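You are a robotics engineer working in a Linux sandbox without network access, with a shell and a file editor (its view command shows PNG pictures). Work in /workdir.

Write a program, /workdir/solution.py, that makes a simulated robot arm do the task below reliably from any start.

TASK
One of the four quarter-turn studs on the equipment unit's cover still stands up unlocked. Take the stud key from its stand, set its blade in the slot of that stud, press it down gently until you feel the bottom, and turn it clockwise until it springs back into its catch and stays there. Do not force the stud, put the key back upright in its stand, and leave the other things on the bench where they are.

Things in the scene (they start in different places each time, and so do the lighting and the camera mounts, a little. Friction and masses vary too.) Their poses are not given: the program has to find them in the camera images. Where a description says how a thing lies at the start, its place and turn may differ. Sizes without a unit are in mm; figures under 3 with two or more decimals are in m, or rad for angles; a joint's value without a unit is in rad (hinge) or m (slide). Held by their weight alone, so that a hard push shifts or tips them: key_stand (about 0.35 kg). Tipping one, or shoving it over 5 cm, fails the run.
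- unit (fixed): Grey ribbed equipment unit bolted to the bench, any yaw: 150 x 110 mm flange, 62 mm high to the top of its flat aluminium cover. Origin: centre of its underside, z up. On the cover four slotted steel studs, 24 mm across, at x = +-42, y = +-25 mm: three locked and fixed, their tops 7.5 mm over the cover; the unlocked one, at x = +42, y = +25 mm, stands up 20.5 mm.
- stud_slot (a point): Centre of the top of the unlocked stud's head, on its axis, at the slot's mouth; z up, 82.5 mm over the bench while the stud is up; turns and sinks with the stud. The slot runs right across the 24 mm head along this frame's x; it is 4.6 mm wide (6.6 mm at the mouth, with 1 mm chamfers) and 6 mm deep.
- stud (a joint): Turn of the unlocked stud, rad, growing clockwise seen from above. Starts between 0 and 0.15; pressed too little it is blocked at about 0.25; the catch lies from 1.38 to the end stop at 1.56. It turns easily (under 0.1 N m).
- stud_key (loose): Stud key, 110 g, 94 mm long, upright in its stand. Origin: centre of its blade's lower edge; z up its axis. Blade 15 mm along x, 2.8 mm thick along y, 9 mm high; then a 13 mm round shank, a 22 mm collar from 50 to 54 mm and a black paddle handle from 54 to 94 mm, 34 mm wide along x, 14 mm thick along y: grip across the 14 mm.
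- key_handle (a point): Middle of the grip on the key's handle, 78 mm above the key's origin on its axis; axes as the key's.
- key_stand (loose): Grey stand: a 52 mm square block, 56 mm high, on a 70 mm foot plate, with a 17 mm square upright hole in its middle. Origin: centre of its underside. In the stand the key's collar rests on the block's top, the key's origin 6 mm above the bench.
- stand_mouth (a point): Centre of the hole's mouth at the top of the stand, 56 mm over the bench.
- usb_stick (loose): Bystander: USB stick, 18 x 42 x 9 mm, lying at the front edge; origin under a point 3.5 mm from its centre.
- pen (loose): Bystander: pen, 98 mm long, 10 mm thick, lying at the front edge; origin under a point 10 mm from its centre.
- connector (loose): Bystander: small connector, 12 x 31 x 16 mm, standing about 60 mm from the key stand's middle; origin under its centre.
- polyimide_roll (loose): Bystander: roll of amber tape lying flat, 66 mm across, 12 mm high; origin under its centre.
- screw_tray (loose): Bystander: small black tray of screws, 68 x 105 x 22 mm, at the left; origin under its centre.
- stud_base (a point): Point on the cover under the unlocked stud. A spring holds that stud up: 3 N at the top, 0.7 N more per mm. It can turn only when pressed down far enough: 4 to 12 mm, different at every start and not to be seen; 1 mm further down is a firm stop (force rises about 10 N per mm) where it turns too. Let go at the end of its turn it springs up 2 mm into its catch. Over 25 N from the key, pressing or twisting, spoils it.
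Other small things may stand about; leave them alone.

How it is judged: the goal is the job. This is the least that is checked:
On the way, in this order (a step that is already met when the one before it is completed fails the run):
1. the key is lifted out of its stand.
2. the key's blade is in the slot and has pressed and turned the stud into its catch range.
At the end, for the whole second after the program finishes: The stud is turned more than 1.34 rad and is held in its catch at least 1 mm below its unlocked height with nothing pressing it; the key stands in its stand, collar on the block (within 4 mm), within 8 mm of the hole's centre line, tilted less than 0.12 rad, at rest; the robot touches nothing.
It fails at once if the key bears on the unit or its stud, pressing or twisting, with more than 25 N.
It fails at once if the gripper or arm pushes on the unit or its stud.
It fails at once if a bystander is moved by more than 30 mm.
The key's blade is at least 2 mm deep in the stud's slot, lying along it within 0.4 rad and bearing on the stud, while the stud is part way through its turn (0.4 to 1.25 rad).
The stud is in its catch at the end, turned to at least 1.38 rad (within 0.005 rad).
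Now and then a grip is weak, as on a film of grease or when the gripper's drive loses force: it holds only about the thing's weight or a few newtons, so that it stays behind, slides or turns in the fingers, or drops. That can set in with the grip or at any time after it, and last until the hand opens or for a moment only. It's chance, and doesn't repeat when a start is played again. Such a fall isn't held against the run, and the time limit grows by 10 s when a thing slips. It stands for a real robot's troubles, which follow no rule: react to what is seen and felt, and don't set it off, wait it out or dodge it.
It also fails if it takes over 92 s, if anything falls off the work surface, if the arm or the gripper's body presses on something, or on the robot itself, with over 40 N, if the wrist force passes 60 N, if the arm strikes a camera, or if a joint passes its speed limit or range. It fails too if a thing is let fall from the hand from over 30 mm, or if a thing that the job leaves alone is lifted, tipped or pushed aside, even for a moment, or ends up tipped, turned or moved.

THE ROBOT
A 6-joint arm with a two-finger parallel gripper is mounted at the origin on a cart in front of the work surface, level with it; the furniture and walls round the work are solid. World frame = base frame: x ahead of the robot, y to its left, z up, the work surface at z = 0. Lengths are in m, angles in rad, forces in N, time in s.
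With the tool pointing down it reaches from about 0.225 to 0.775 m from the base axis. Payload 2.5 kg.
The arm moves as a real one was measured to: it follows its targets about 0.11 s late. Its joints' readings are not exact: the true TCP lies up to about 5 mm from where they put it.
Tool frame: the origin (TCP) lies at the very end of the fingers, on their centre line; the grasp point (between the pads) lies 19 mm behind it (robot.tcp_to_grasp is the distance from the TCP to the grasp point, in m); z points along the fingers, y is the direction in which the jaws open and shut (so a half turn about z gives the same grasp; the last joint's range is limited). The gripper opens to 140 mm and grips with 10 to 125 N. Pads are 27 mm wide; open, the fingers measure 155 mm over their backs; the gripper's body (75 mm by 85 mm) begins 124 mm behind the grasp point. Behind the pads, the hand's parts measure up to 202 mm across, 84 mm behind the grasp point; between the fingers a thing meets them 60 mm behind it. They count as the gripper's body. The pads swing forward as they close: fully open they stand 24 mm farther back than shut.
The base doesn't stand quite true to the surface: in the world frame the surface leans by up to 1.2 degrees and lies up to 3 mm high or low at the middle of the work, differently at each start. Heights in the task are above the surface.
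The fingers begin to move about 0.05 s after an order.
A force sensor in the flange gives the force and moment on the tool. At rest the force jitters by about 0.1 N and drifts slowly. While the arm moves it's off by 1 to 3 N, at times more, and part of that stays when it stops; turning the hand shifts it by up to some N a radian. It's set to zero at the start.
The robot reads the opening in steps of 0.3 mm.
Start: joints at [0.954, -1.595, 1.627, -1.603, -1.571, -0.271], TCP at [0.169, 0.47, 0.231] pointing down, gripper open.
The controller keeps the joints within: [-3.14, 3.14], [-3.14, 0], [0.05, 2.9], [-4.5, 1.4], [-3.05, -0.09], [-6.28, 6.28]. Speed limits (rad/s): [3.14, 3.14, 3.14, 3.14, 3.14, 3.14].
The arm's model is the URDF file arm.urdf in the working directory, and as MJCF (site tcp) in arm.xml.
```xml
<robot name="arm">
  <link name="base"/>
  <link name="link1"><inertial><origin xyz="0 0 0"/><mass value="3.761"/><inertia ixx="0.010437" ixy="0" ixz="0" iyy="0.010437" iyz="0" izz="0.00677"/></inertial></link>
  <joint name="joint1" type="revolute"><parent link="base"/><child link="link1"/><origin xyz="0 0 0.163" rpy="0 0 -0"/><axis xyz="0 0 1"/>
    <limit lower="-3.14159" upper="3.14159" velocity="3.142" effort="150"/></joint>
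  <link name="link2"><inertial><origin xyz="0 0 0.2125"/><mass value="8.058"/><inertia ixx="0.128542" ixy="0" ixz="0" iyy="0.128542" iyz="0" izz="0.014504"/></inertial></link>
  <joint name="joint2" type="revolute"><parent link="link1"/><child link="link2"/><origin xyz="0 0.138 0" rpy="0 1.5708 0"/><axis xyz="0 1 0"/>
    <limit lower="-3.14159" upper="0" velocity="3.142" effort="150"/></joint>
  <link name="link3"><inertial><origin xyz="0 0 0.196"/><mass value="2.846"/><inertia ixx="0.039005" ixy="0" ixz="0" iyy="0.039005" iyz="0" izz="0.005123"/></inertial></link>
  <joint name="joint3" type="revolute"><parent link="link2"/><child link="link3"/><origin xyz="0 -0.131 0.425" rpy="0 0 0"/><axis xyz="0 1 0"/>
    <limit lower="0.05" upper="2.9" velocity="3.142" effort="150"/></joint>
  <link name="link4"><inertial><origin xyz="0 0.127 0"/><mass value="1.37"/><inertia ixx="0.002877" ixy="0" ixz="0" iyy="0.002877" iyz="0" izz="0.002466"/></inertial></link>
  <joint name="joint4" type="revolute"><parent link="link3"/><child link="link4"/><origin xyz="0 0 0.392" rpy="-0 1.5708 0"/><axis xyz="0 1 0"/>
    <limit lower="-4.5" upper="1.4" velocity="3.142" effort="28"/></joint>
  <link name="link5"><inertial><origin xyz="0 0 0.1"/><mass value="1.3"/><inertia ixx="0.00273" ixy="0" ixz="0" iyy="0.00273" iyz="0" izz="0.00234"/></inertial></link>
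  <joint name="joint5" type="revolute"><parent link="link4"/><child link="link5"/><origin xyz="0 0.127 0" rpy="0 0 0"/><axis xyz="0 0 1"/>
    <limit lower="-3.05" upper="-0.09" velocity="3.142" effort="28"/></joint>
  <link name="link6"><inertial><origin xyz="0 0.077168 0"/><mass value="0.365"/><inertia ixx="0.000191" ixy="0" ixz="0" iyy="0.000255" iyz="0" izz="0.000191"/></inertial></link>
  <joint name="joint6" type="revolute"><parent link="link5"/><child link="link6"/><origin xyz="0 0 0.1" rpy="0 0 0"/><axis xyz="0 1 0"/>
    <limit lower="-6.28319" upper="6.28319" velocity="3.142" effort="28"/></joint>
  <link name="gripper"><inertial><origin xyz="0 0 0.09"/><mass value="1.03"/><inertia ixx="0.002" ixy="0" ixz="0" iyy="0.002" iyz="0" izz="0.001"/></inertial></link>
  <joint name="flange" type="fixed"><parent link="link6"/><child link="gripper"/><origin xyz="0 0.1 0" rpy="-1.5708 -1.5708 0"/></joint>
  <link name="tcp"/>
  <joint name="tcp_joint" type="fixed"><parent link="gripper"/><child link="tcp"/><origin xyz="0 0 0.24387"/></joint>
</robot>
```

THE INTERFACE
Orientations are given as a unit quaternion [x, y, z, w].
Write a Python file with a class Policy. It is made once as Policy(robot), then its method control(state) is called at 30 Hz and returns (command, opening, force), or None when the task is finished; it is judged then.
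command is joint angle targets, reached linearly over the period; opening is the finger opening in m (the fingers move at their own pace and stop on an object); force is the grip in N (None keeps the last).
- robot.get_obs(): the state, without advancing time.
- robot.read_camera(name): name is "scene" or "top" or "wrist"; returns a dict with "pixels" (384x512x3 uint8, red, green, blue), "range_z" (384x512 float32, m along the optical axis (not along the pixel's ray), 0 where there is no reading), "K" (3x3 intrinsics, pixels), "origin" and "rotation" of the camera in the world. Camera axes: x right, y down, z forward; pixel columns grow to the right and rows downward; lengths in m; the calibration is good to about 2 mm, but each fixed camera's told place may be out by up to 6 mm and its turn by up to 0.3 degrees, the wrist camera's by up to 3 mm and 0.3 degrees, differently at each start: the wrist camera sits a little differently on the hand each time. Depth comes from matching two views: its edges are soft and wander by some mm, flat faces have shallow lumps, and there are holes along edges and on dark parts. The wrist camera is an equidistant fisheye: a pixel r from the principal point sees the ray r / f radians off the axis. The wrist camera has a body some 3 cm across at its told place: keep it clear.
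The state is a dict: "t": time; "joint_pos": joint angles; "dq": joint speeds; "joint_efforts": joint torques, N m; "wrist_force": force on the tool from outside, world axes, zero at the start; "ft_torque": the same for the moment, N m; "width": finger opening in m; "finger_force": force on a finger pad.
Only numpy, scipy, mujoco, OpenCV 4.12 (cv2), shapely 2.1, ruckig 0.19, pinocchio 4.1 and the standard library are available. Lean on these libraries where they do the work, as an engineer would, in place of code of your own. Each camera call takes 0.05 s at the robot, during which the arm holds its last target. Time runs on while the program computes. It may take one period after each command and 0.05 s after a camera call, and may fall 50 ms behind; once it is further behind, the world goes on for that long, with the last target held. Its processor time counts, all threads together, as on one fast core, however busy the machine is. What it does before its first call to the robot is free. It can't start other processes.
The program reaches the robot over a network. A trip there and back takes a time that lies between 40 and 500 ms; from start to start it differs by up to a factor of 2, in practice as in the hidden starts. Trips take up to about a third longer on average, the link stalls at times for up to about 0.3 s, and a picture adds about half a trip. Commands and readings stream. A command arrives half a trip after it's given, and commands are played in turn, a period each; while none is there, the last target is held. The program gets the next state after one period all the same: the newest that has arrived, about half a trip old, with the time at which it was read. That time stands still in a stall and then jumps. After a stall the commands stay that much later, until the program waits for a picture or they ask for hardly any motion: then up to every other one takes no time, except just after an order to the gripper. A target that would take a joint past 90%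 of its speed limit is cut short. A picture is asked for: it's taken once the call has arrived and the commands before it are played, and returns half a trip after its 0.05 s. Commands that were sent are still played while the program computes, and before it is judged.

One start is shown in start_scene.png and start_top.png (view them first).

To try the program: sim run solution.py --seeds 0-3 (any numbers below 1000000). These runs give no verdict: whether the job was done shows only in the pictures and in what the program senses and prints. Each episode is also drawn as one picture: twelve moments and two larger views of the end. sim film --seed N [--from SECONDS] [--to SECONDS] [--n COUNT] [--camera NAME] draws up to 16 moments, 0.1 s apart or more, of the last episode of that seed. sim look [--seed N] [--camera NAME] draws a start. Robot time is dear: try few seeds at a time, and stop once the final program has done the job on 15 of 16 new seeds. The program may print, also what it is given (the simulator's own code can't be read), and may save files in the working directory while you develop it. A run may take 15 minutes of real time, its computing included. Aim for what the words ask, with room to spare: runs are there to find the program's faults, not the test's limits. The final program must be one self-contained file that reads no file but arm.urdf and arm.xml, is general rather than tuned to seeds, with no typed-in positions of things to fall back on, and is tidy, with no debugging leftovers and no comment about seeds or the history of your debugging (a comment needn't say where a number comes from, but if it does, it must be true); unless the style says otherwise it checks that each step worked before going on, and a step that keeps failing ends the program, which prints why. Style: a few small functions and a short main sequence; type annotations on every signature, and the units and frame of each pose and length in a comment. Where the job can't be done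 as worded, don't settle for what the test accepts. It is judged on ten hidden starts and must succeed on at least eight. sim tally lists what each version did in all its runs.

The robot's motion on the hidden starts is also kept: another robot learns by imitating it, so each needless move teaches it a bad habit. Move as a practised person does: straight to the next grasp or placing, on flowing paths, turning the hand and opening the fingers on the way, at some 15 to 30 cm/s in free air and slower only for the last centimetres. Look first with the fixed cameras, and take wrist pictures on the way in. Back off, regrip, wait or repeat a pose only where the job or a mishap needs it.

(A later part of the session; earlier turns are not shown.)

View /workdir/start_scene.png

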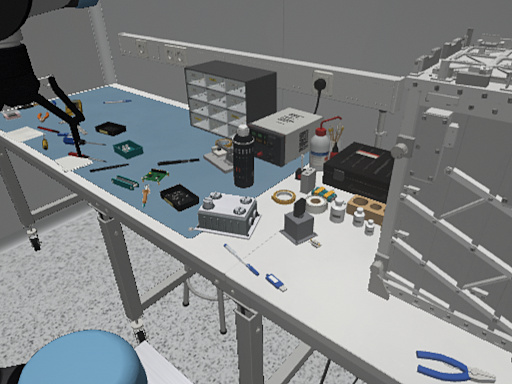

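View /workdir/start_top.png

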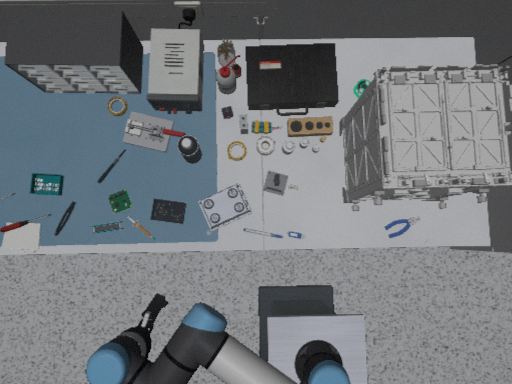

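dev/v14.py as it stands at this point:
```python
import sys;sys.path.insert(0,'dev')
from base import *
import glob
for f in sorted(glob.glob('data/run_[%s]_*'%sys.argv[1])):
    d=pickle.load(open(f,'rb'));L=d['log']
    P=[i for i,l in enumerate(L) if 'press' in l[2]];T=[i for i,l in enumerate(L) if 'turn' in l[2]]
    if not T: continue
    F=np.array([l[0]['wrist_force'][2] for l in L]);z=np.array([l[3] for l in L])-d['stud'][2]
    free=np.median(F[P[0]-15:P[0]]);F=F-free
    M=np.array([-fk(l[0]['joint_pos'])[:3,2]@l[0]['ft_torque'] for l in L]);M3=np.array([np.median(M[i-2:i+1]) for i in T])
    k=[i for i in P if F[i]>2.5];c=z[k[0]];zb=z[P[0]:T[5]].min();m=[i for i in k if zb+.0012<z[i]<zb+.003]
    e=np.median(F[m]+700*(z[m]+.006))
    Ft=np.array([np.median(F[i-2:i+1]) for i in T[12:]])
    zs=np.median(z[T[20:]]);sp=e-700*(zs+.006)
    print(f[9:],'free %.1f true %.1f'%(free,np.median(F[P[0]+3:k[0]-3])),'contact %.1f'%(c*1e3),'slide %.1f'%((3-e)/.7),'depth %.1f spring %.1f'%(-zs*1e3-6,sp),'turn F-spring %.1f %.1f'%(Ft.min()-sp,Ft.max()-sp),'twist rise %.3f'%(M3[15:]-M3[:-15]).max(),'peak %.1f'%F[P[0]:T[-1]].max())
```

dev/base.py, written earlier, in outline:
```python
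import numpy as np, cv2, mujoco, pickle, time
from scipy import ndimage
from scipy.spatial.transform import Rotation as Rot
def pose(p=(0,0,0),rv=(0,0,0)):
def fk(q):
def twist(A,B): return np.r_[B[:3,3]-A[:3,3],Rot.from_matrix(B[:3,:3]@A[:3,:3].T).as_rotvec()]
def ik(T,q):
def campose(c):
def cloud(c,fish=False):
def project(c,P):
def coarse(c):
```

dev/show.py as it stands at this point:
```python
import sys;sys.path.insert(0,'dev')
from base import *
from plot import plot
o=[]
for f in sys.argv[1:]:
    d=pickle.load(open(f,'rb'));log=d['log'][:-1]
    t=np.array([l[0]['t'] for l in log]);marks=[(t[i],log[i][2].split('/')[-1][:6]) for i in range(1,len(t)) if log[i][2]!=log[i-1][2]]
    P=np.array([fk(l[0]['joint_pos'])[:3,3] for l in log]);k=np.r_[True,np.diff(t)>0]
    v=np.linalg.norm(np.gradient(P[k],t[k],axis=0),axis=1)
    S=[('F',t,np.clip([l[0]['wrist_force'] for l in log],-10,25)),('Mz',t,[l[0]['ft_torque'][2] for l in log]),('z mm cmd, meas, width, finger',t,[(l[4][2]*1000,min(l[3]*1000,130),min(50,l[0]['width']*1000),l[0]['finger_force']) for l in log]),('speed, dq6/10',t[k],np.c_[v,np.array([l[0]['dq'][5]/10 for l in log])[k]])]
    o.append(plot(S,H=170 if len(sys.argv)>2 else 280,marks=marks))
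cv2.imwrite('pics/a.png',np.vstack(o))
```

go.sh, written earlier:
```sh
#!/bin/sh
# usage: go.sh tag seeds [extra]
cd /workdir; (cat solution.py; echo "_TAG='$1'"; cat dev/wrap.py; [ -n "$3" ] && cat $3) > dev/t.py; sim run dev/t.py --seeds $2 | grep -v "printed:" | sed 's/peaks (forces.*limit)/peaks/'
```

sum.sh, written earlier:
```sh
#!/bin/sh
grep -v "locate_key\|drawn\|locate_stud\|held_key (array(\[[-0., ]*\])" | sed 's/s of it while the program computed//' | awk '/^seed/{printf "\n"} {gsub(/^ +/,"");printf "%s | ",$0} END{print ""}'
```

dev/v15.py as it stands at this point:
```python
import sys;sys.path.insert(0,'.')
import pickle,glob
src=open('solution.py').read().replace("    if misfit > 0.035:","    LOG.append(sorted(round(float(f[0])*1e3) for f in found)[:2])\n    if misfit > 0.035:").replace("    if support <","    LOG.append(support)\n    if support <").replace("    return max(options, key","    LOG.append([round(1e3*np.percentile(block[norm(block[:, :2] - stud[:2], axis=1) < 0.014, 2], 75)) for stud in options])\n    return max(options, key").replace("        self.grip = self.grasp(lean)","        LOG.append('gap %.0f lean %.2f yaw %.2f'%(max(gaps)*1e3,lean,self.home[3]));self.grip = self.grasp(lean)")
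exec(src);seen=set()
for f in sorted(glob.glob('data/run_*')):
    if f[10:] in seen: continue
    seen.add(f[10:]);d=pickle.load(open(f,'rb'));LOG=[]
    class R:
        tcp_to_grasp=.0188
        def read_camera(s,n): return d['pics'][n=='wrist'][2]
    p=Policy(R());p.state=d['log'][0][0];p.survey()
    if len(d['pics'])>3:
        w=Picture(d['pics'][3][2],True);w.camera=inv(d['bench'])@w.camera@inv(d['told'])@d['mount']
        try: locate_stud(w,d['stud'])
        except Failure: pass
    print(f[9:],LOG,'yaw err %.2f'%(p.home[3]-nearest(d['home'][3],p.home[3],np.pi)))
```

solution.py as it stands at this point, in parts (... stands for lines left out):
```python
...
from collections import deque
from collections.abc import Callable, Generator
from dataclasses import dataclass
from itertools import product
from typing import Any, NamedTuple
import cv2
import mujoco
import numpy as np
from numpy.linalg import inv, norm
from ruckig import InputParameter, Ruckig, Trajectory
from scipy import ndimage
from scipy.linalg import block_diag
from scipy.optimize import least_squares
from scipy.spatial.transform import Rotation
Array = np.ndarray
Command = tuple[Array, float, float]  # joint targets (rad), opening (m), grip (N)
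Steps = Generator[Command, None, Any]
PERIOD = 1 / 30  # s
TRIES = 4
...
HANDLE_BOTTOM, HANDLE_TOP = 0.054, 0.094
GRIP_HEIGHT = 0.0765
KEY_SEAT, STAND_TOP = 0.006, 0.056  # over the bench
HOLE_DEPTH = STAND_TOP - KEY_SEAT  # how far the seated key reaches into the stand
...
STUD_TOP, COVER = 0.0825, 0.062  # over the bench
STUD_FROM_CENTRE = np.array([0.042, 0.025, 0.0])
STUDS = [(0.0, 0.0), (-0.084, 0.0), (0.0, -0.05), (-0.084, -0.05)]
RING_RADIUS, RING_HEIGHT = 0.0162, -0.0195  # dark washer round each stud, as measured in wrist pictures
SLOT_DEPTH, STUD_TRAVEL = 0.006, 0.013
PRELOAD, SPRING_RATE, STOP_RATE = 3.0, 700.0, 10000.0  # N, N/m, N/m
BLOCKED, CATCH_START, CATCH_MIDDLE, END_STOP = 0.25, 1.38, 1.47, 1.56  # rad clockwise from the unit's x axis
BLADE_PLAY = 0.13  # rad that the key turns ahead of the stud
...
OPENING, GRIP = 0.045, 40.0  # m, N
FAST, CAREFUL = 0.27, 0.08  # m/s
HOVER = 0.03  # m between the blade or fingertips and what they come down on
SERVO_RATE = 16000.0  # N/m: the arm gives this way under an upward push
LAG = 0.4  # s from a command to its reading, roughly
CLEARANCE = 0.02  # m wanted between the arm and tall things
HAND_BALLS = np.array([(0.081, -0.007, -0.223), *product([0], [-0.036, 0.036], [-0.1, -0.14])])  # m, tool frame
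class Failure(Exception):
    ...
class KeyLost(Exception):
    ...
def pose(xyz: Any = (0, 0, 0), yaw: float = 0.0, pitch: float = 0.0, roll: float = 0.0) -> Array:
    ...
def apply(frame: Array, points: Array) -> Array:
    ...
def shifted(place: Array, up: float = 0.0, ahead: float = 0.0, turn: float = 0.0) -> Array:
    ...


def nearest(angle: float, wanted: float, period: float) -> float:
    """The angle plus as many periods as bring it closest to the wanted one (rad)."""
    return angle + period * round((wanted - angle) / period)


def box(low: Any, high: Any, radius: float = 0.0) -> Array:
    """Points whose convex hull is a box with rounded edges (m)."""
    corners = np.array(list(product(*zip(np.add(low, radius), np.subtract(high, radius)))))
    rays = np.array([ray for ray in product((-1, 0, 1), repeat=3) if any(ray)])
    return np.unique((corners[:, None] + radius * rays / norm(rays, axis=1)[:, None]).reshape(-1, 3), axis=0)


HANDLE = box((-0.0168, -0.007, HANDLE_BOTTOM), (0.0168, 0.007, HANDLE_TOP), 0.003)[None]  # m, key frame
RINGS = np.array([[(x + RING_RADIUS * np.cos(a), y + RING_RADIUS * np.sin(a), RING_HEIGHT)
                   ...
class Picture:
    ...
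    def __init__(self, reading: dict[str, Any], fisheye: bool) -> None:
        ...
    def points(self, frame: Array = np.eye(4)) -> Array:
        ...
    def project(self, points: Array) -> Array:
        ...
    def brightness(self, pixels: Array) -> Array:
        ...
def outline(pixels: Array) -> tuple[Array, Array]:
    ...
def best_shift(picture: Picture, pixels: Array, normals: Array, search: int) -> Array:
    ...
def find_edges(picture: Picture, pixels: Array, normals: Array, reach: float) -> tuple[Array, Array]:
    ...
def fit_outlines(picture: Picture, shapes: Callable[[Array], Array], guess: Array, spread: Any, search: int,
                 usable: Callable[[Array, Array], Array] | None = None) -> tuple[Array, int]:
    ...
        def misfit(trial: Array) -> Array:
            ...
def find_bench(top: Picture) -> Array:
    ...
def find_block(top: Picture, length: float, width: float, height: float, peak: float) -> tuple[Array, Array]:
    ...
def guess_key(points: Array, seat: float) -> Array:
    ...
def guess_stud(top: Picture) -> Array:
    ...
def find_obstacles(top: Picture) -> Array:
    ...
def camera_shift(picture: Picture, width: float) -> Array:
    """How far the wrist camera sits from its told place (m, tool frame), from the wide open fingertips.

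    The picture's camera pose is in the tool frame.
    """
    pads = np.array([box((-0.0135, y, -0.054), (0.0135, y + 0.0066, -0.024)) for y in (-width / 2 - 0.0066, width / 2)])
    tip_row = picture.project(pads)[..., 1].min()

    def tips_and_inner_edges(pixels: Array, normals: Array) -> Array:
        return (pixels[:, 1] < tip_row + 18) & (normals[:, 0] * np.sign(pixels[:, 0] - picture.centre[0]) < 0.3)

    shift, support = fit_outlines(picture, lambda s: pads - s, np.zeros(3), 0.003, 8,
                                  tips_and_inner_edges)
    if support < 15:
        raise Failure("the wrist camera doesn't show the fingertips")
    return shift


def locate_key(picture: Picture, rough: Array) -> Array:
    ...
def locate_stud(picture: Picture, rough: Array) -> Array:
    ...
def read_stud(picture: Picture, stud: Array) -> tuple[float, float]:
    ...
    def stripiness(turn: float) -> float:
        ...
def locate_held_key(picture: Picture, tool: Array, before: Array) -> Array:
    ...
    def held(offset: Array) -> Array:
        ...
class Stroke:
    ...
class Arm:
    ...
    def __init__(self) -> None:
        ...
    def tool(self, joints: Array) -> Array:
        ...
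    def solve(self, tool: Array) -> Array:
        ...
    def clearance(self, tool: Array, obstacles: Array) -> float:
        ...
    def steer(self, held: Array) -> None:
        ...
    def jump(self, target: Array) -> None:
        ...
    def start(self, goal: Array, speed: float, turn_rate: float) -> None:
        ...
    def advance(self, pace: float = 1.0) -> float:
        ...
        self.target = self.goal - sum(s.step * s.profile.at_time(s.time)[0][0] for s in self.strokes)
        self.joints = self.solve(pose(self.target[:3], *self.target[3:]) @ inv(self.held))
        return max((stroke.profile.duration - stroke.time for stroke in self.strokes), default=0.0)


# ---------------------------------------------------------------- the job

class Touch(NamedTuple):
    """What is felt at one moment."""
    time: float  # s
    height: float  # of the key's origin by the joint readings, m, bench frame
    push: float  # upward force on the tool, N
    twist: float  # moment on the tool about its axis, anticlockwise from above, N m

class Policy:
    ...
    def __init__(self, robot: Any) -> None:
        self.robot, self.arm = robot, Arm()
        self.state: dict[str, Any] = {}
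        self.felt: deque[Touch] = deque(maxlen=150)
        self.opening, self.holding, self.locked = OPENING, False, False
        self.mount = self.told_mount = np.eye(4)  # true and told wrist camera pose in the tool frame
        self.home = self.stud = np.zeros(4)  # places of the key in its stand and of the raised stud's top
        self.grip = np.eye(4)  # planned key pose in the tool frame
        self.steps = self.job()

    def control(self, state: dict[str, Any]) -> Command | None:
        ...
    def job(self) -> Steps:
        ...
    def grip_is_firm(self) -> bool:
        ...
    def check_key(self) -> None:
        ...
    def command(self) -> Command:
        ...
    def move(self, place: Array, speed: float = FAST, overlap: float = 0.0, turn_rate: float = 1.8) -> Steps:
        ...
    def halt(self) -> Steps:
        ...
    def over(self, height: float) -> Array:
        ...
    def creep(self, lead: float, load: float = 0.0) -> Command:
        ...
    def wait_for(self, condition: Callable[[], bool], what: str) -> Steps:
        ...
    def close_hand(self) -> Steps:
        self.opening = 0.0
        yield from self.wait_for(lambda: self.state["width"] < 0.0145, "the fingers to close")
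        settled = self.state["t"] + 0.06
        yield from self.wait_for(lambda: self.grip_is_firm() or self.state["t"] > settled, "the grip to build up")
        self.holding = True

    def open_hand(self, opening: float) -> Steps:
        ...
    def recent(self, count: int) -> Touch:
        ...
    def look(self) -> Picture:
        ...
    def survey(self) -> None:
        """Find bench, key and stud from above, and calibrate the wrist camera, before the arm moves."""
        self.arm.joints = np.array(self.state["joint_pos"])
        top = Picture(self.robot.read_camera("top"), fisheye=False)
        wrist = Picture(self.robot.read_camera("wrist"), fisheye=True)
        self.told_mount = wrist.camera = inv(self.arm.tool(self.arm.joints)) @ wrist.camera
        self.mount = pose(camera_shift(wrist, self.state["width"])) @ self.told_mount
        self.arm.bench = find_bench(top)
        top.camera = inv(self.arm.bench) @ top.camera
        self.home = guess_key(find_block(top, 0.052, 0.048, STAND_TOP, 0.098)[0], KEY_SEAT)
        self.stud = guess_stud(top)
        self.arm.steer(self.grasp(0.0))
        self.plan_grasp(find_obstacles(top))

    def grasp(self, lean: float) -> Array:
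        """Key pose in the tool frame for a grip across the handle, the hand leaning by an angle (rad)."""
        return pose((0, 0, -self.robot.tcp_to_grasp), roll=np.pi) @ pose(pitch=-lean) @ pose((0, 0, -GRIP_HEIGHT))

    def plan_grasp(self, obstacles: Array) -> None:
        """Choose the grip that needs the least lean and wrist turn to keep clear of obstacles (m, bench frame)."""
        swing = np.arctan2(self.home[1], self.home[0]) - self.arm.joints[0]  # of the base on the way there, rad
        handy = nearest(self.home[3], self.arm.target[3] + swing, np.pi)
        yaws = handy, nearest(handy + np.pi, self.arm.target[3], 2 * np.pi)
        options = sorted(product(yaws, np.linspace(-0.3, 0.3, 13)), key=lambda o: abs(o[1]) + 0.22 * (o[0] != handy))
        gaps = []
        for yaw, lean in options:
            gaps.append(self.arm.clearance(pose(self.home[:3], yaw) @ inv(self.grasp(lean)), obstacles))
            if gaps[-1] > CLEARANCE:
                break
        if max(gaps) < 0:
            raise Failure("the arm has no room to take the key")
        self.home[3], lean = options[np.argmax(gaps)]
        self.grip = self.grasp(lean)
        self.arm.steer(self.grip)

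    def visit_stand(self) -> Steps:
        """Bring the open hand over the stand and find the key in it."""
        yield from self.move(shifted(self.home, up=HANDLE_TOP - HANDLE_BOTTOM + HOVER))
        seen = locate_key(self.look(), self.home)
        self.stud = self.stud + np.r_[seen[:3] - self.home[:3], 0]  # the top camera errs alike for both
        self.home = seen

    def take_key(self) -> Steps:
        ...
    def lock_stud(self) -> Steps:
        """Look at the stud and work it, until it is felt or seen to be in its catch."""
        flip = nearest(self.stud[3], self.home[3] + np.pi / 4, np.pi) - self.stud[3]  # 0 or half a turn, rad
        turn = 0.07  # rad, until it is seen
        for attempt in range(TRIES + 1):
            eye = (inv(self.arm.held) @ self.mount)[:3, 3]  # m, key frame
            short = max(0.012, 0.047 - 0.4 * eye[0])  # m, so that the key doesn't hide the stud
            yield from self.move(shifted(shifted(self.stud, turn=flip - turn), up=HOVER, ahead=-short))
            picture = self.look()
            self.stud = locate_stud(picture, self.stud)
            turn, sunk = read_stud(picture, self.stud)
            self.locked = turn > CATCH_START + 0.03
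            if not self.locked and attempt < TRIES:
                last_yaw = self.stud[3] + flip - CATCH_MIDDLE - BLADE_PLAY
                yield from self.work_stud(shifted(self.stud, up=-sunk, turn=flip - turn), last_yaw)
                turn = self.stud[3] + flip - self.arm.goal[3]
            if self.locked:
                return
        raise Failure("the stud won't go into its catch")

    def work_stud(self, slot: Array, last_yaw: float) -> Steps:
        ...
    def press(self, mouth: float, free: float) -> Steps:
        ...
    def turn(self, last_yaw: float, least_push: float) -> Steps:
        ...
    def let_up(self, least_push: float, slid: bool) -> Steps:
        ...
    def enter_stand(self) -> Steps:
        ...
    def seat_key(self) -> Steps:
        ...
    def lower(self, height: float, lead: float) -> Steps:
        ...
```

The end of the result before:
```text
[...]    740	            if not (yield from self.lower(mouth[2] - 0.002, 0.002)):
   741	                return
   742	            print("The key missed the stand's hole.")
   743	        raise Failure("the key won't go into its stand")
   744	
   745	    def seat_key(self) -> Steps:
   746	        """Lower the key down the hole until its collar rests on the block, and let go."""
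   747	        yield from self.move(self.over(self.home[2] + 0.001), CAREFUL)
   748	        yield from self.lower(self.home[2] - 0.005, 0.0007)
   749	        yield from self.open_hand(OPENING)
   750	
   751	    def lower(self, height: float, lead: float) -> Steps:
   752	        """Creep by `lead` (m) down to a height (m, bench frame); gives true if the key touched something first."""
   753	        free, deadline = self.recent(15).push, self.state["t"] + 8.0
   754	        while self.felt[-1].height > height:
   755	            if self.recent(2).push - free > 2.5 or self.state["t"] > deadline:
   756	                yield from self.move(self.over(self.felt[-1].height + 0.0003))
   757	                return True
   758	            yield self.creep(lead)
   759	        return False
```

```bash
cd /workdir; python - <<'E'
exec(open('dev/ed.py').read())
between("    def plan_grasp","    def visit_stand",'''    def plan(self, obstacles: Array) -> None:
        """Choose the grip, and the key's way round in the slot, that keep clear of obstacles (m, bench frame).

        Of those with room to spare it takes the one with the least lean and wrist turn.
        """
        swing = np.arctan2(self.home[1], self.home[0]) - self.arm.joints[0]  # of the base on the way there, rad
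        options = []
        for far_grip, yaw in enumerate(both_ways(self.home[3], self.arm.target[3] + swing)):
            for far_slot, slot_yaw in enumerate(both_ways(self.stud[3], yaw + np.pi / 4)):
                options += [(abs(lean) + 0.22 * far_grip + 0.07 * far_slot, lean, yaw, slot_yaw)
                            for lean in np.linspace(-0.3, 0.3, 13) if -4.0 < slot_yaw < 5.7]  # the last joint's range
        best_gap, best = 0.0, None
        for _, lean, yaw, slot_yaw in sorted(options):
            gap = np.inf
            for place in route(np.r_[self.home[:3], yaw], np.r_[self.stud[:3], slot_yaw]):
                gap = min(gap, self.arm.clearance(pose(place[:3], place[3]) @ inv(self.grasp(lean)), obstacles))
                if gap <= best_gap:
                    break
            else:
                best_gap, best = gap, (self.grasp(lean), yaw, slot_yaw - self.stud[3])
            if best_gap > CLEARANCE:
                break
        if best is None:
            raise Failure("the arm has no room for the job")
        self.grip, self.home[3], self.flip = best
        self.arm.steer(self.grip)

''')
rep("self.plan_grasp(find_obstacles(top))","self.plan(find_obstacles(top))")
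rep('''        self.grip = np.eye(4)  # planned key pose in the tool frame
''','''        self.grip = np.eye(4)  # planned key pose in the tool frame
        self.flip = 0.0  # rad, whole half turns from the slot's direction to the key's
''')
rep('''        flip = nearest(self.stud[3], self.home[3] + np.pi / 4, np.pi) - self.stud[3]  # 0 or half a turn, rad
''','')
rep("turn=flip - turn","turn=self.flip - turn");rep("self.stud[3] + flip","self.stud[3] + self.flip")
rep('''def box(low''','''def both_ways(angle: float, wanted: float) -> tuple[float, float]:
    """The two directions along a line at an angle, as close as can be to the wanted one, closer first (rad)."""
    closer = nearest(angle, wanted, np.pi)
    return closer, nearest(closer + np.pi, wanted, 2 * np.pi)


def box(low''')
rep('''class Touch(NamedTuple):''','''def route(home: Array, slot: Array) -> Array:
    """Places that the key passes through between its stand and the slot: at both, and on the way there and back."""
    pressed = shifted(slot, up=-SLOT_DEPTH - STUD_TRAVEL)
    turn = -CATCH_MIDDLE - BLADE_PLAY
    there = np.linspace(shifted(home, up=slot[2] + HOVER - home[2]), shifted(slot, up=HOVER), 5)
    back = np.linspace(shifted(slot, up=HOVER, turn=turn), shifted(home, up=HOLE_DEPTH + HOVER), 5)
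    return np.vstack([home, np.linspace(pressed, shifted(pressed, turn=turn), 5), there[1:-1], back[1:-1]])


class Touch(NamedTuple):''')
rep('self.state["t"] + 0.06','self.state["t"] + 0.1')
rep('''np.zeros(3), 0.003, 8,
                                  tips_and_inner_edges)''','''np.zeros(3), 0.003, 8, tips_and_inner_edges)''')
save()
E
awk 'length>120{print FILENAME": "FNR}' solution.py
cat > dev/v17.py <<'E'
import sys,pickle,glob,time
src=open('solution.py').read().replace("        self.grip, self.home[3], self.flip = best","        self.gap=best_gap;self.grip, self.home[3], self.flip = best")
exec(src);seen=set()
def mk(d):
    class R:
        tcp_to_grasp=.0188
        def read_camera(s,n): return d['pics'][n=='wrist'][2]
    p=Policy(R());p.state=d['log'][0][0];return p
def say(p): return 'gap %2.0f lean %5.2f yaw %5.2f slot-yaw %5.2f'%(p.gap*1e3,Rotation.from_matrix(p.grip[:3,:3]).as_euler('ZYX')[1],p.home[3],p.stud[3]+p.flip-p.home[3])
for f in sorted(glob.glob('data/run_*')):
    if f[10:] in seen: continue
    seen.add(f[10:]);d=pickle.load(open(f,'rb'));p=mk(d);p.survey();print(f[9:].ljust(16),p.stud[:2].round(2),say(p))
top=Picture(d['pics'][0][2],False);top.camera=inv(p.arm.bench)@top.camera;O=find_obstacles(top)
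for xy in[(.55,.05),(.6,.05),(.55,0),(.6,0),(.5,-.01)]:
    for a in(0,.8,1.6,2.4):
        p=mk(d);p.survey();p.home=np.array([.52,.22,.006,.3]);p.stud=np.r_[xy,.0825,a];t=time.time()
        try: p.plan(O);print(xy,a,say(p),'%.2fs'%(time.time()-t))
        except Failure as e: print(xy,a,e,'%.2fs'%(time.time()-t))
E
OMP_NUM_THREADS=1 OPENBLAS_NUM_THREADS=1 python dev/v17.py
```

```text
a_414_127.pkl    [0.47 0.29] gap 160 lean  0.00 yaw -0.01 slot-yaw -0.30
a_436_119.pkl    [0.53 0.33] gap 101 lean  0.00 yaw -0.35 slot-yaw  0.86
a_530_106.pkl    [0.52 0.35] gap 77 lean  0.00 yaw  0.49 slot-yaw  1.05
a_532_143.pkl    [0.51 0.28] gap 85 lean  0.00 yaw  0.53 slot-yaw -0.06
b_455_19.pkl     [0.58 0.26] gap 89 lean  0.00 yaw  1.13 slot-yaw  0.97
b_491_38.pkl     [0.49 0.25] gap 66 lean  0.00 yaw -0.69 slot-yaw  1.08
b_609_14.pkl     [0.52 0.27] gap 25 lean -0.20 yaw -0.86 slot-yaw  1.35
c_426_62.pkl     [0.55 0.37] gap 90 lean  0.00 yaw  0.06 slot-yaw  1.02
c_442_-5.pkl     [0.48 0.29] gap 26 lean -0.05 yaw -0.90 slot-yaw  1.42
c_453_29.pkl     [0.54 0.28] gap 88 lean  0.00 yaw  0.46 slot-yaw  0.98
c_490_24.pkl     [0.52 0.36] gap 76 lean  0.00 yaw -0.13 slot-yaw  1.90
c_513_-5.pkl     [0.59 0.36] gap 33 lean  0.00 yaw  0.05 slot-yaw  0.16
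c_514_-21.pkl    [0.59 0.27] gap 24 lean  0.00 yaw -0.35 slot-yaw -0.30
c_560_21.pkl     [0.58 0.25] gap 36 lean  0.00 yaw -0.18 slot-yaw -0.76
c_574_71.pkl     [0.47 0.26] gap 25 lean  0.00 yaw -0.55 slot-yaw  0.68
c_588_116.pkl    [0.6  0.28] gap 39 lean  0.00 yaw -0.00 slot-yaw -0.44
c_591_-13.pkl    [0.54 0.27] gap 23 lean -0.05 yaw  0.03 slot-yaw  0.51
c_596_12.pkl     [0.54 0.36] gap 31 lean -0.10 yaw -0.52 slot-yaw  1.77
c_597_75.pkl     [0.54 0.29] gap 28 lean -0.05 yaw -1.04 slot-yaw -0.46
d_512_4.pkl      [0.5  0.28] gap 41 lean  0.00 yaw -0.11 slot-yaw  0.49
d_520_92.pkl     [0.58 0.28] gap 82 lean  0.00 yaw -0.54 slot-yaw -0.42
d_523_-13.pkl    [0.56 0.3 ] gap 38 lean  0.00 yaw  0.51 slot-yaw -0.38
d_533_79.pkl     [0.53 0.38] gap 64 lean  0.00 yaw  0.16 slot-yaw  0.77
e_451_-2.pkl     [0.5  0.27] gap 59 lean  0.00 yaw  0.19 slot-yaw -0.01
e_463_74.pkl     [0.56 0.27] gap 105 lean  0.00 yaw  0.53 slot-yaw  1.29
e_476_127.pkl    [0.54 0.29] gap 110 lean  0.00 yaw  1.14 slot-yaw  0.15
e_555_18.pkl     [0.49 0.33] gap 50 lean  0.00 yaw  0.16 slot-yaw  1.84
e_594_-10.pkl    [0.57 0.34] gap 29 lean -0.10 yaw -0.59 slot-yaw  0.64
f_538_208.pkl    [0.48 0.02] gap 67 lean  0.00 yaw  0.63 slot-yaw  1.04
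f_583_231.pkl    [0.48 0.04] gap 93 lean  0.00 yaw  0.35 slot-yaw  2.21
(0.55, 0.05) 0 gap 40 lean  0.00 yaw  0.30 slot-yaw -0.30 0.04s
(0.55, 0.05) 0.8 gap 57 lean  0.00 yaw  0.30 slot-yaw  0.50 0.03s
(0.55, 0.05) 1.6 gap 57 lean  0.00 yaw  0.30 slot-yaw  1.30 0.03s
(0.55, 0.05) 2.4 gap 57 lean  0.00 yaw  0.30 slot-yaw  2.10 0.04s
(0.6, 0.05) 0 gap 26 lean -0.20 yaw  0.30 slot-yaw -0.30 0.23s
(0.6, 0.05) 0.8 gap 27 lean -0.10 yaw  0.30 slot-yaw  0.50 0.12s
(0.6, 0.05) 1.6 gap 12 lean  0.05 yaw  3.44 slot-yaw  1.30 0.55s
(0.6, 0.05) 2.4 gap 24 lean  0.30 yaw  0.30 slot-yaw  2.10 0.31s
(0.55, 0) 0 gap 35 lean  0.00 yaw  0.30 slot-yaw  2.84 0.10s
(0.55, 0) 0.8 gap 24 lean -0.05 yaw  0.30 slot-yaw  0.50 0.09s
(0.55, 0) 1.6 gap 35 lean  0.00 yaw  0.30 slot-yaw  1.30 0.03s
(0.55, 0) 2.4 gap 43 lean  0.00 yaw  0.30 slot-yaw  2.10 0.03s
(0.6, 0) 0 gap 13 lean -0.30 yaw  0.30 slot-yaw -0.30 0.47s
(0.6, 0) 0.8 gap 28 lean -0.10 yaw  0.30 slot-yaw  0.50 0.11s
(0.6, 0) 1.6 gap 12 lean  0.00 yaw  3.44 slot-yaw -1.84 0.34s
(0.6, 0) 2.4 gap 12 lean  0.00 yaw  0.30 slot-yaw  2.10 0.43s
(0.5, -0.01) 0 gap 29 lean  0.00 yaw  0.30 slot-yaw  2.84 0.07s
(0.5, -0.01) 0.8 gap 27 lean  0.00 yaw  0.30 slot-yaw  3.64 0.10s
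(0.5, -0.01) 1.6 gap 27 lean  0.00 yaw  0.30 slot-yaw  1.30 0.03s
(0.5, -0.01) 2.4 gap 35 lean  0.00 yaw  0.30 slot-yaw  2.10 0.03s
```

```bash
cd /workdir; cat >> dev/verify.py <<'E'
E
dev/go.sh g 34,35,38,49,56,44,62,64 | dev/sum.sh; python dev/v14.py g
cat > dev/track.py <<'E'
import sys;sys.path.insert(0,'dev')
from base import *
import glob
# joint tracking error while nearly still and the wrist force is small: would show the arm leaning on something
for f in sorted(glob.glob('data/run_%s_*'%sys.argv[1])):
    L=pickle.load(open(f,'rb'))['log'][:-1];Q=np.array([l[1][0] for l in L]);e=[]
    for i in range(25,len(L)):
        q=L[i][0]['joint_pos'];seg=Q[i-25:i+1];a,b=seg[:-1],np.diff(seg,axis=0)
        if abs(L[i][0]['dq']).max()<.05 and abs(L[i][0]['wrist_force'][2])<3:
            u=np.clip(((q-a)*b).sum(1)/((b*b).sum(1)+1e-12),0,1);e.append(np.linalg.norm(a+u[:,None]*b-q,axis=1).min())
    print(f[9:],'max off-path %.1f mrad'%(max(e)*1e3),end=' | ')
E
python dev/track.py g; python dev/track.py d
```

```text

seed 34: ran (23.46 s, 0.06 ) | peaks: {'wrist_N': 15.78, 'joint_speed': 0.7} | data/run_g_591_191.pkl lean 0.00 yaw 0.22 | 6.9 read_stud [0.1 0. ] | The stud is locked and the key is back in its stand. | Fz peaks {'wait_for': 6.9, 'press': 15.0, 'turn': 15.8, 'let_up': 7.1, 'lower': 5.6} | 
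seed 35: ran (22.82 s, 0.49 ) | peaks: {'wrist_N': 14.33, 'joint_speed': 0.63} | data/run_g_500_258.pkl lean 0.00 yaw 3.40 | 6.8 read_stud [0.08 0.  ] | The stud is locked and the key is back in its stand. | Fz peaks {'wait_for': 7.0, 'press': 14.6, 'turn': 14.4, 'let_up': 7.7, 'lower': 6.3} | 
seed 38: ran (23.26 s, 0.18 ) | peaks: {'wrist_N': 16.95, 'joint_speed': 0.43} | data/run_g_527_208.pkl lean 0.00 yaw 0.33 | 6.4 read_stud [0.04 0.  ] | The stud is locked and the key is back in its stand. | Fz peaks {'wait_for': 9.3, 'press': 13.9, 'turn': 16.5, 'let_up': 6.4, 'lower': 6.8} | 
seed 49: ran (25.02 s, 0.12 ) | peaks: {'wrist_N': 18.17, 'joint_speed': 0.44} | data/run_g_522_191.pkl lean 0.00 yaw 0.69 | 6.6 read_stud [0.04 0.  ] | The stud is locked and the key is back in its stand. | Fz peaks {'take_key': 12.6, 'wait_for': 8.6, 'press': 16.0, 'turn': 17.7, 'let_up': 10.9, 'lower': 6.9} | 
seed 56: ran (24.72 s, 0.15 ) | peaks: {'wrist_N': 18.16, 'joint_speed': 0.72} | data/run_g_474_237.pkl lean 0.00 yaw 0.79 | 6.7 read_stud [0.16 0.  ] | The stud is locked and the key is back in its stand. | Fz peaks {'take_key': 3.3, 'wait_for': 7.2, 'press': 16.1, 'turn': 17.9, 'let_up': 10.4, 'lower': 5.5} | 
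seed 44: ran (24.04 s, 0.21 ) | peaks: {'wrist_N': 13.09, 'joint_speed': 0.42} | data/run_g_542_-33.pkl lean 0.05 yaw 1.47 | 7.6 read_stud [0. 0.] | The stud is locked and the key is back in its stand. | Fz peaks {'wait_for': 8.0, 'press': 13.2, 'turn': 12.8, 'let_up': 7.4, 'lower': 6.8} | 
seed 62: ran (41.57 s, 0.17 ) | peaks: {'wrist_N': 14.39, 'joint_speed': 0.52} | data/run_g_542_174.pkl lean 0.00 yaw 0.22 | The grip is weak: setting the key down again. | The grip is weak: setting the key down again. | 25.4 read_stud [0.1 0. ] | The stud is locked and the key is back in its stand. | WEAK 305 (5.0833, 24.726203978061676, 'take_key/halt') (19.9, 21.06827348470688, 'seat_key/lower') 21.334334313869476 | Fz peaks {'take_key': 11.2, 'wait_for': 8.3, 'lower': 6.1, 'press': 13.3, 'turn': 14.8, 'let_up': 6.4} | 
seed 64: ran (25.17 s, 0.25 ) | peaks: {'wrist_N': 14.87, 'joint_speed': 0.38} | data/run_g_558_-7.pkl lean 0.00 yaw 0.27 | 7.6 read_stud [0.12 0.  ] | The stud is locked and the key is back in its stand. | Fz peaks {'wait_for': 7.3, 'press': 14.4, 'turn': 14.1, 'let_up': 8.5, 'lower': 6.4} | 8 run | 
g_474_237.pkl free -1.6 true 0.3 contact -5.6 slide -0.5 depth 11.1 spring 11.1 turn F-spring -0.5 1.1 twist rise 0.056 peak 19.5
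g_500_258.pkl free -1.0 true -0.1 contact -4.9 slide -0.8 depth 6.3 spring 8.0 turn F-spring -1.1 0.6 twist rise 0.029 peak 15.6
g_522_191.pkl free -1.0 true -0.1 contact -6.7 slide 1.1 depth 12.1 spring 10.7 turn F-spring 0.2 1.5 twist rise 0.029 peak 18.8
g_527_208.pkl free -1.0 true 0.2 contact -5.8 slide 0.3 depth 5.7 spring 6.8 turn F-spring -0.5 0.8 twist rise 0.019 peak 17.5
g_542_-33.pkl free -1.2 true -0.4 contact -5.7 slide 0.3 depth 6.3 spring 7.2 turn F-spring -0.4 1.3 twist rise 0.044 peak 14.3
g_542_174.pkl free -1.0 true -0.2 contact -5.1 slide -0.6 depth 5.4 spring 7.2 turn F-spring -0.7 0.7 twist rise 0.031 peak 15.8
g_558_-7.pkl free -1.5 true 0.0 contact -5.0 slide -1.0 depth 9.0 spring 10.0 turn F-spring -1.0 0.1 twist rise 0.032 peak 15.8
g_591_191.pkl free -0.7 true -0.2 contact -7.1 slide 1.6 depth 8.0 spring 7.5 turn F-spring -0.7 0.9 twist rise 0.032 peak 16.5
g_474_237.pkl max off-path 1.1 mrad | g_500_258.pkl max off-path 0.6 mrad | g_522_191.pkl max off-path 0.7 mrad | g_527_208.pkl max off-path 0.7 mrad | g_542_-33.pkl max off-path 1.0 mrad | g_542_174.pkl max off-path 1.0 mrad | g_558_-7.pkl max off-path 0.7 mrad | g_591_191.pkl max off-path 0.8 mrad | d_453_29.pkl max off-path 0.6 mrad | d_512_4.pkl max off-path 1.0 mrad | d_513_-5.pkl max off-path 0.6 mrad | d_514_-21.pkl max off-path 0.8 mrad | d_520_92.pkl max off-path 0.7 mrad | d_523_-13.pkl max off-path 0.9 mrad | d_533_79.pkl max off-path 0.6 mrad | d_591_-13.pkl max off-path 0.5 mrad |
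```

```bash
cd /workdir; python dev/show.py data/run_g_542_174.pkl data/run_g_474_237.pkl; cat > dev/v18.py <<'E'
import sys;sys.path.insert(0,'dev')
from base import *
import glob
for f in sorted(glob.glob('data/run_[dg]_*')):
    d=pickle.load(open(f,'rb'));L=d['log']
    P=[i for i,l in enumerate(L) if 'press' in l[2]];T=[i for i,l in enumerate(L) if 'turn' in l[2]][20:]
    F=np.array([l[0]['wrist_force'][2] for l in L]);F-=np.median(F[P[0]-15:P[0]])
    print(f[9:],'r %.2f'%np.hypot(*d['stud'][:2]),d['stud'][:2],'k %.1f N/mm'%(np.median(F[T])/np.median([L[i][3]-L[i][4][2] for i in T])/1e3))
E
python dev/v18.py
```

View /workdir/pics/a.png

```text
d_453_29.pkl r 0.60 [0.5358 0.2797] k 12.4 N/mm
d_512_4.pkl r 0.56 [0.4883 0.2782] k 14.9 N/mm
d_513_-5.pkl r 0.69 [0.5905 0.3624] k 10.3 N/mm
d_514_-21.pkl r 0.66 [0.6015 0.2743] k 10.8 N/mm
d_520_92.pkl r 0.64 [0.5796 0.2764] k 11.6 N/mm
d_523_-13.pkl r 0.64 [0.5609 0.3085] k 11.3 N/mm
d_533_79.pkl r 0.65 [0.5298 0.3817] k 11.7 N/mm
d_591_-13.pkl r 0.60 [0.5334 0.2647] k 12.7 N/mm
g_474_237.pkl r 0.47 [0.4613 0.0618] k 17.1 N/mm
g_500_258.pkl r 0.61 [0.6079 0.038 ] k 13.8 N/mm
g_522_191.pkl r 0.48 [0.4826 0.0261] k 19.4 N/mm
g_527_208.pkl r 0.50 [0.4949 0.0846] k 16.9 N/mm
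g_542_-33.pkl r 0.57 [0.5156 0.2525] k 12.9 N/mm
g_542_174.pkl r 0.65 [0.5749 0.2939] k 13.5 N/mm
g_558_-7.pkl r 0.65 [0.5372 0.3675] k 11.6 N/mm
g_591_191.pkl r 0.49 [0.4893 0.0411] k 16.4 N/mm
```

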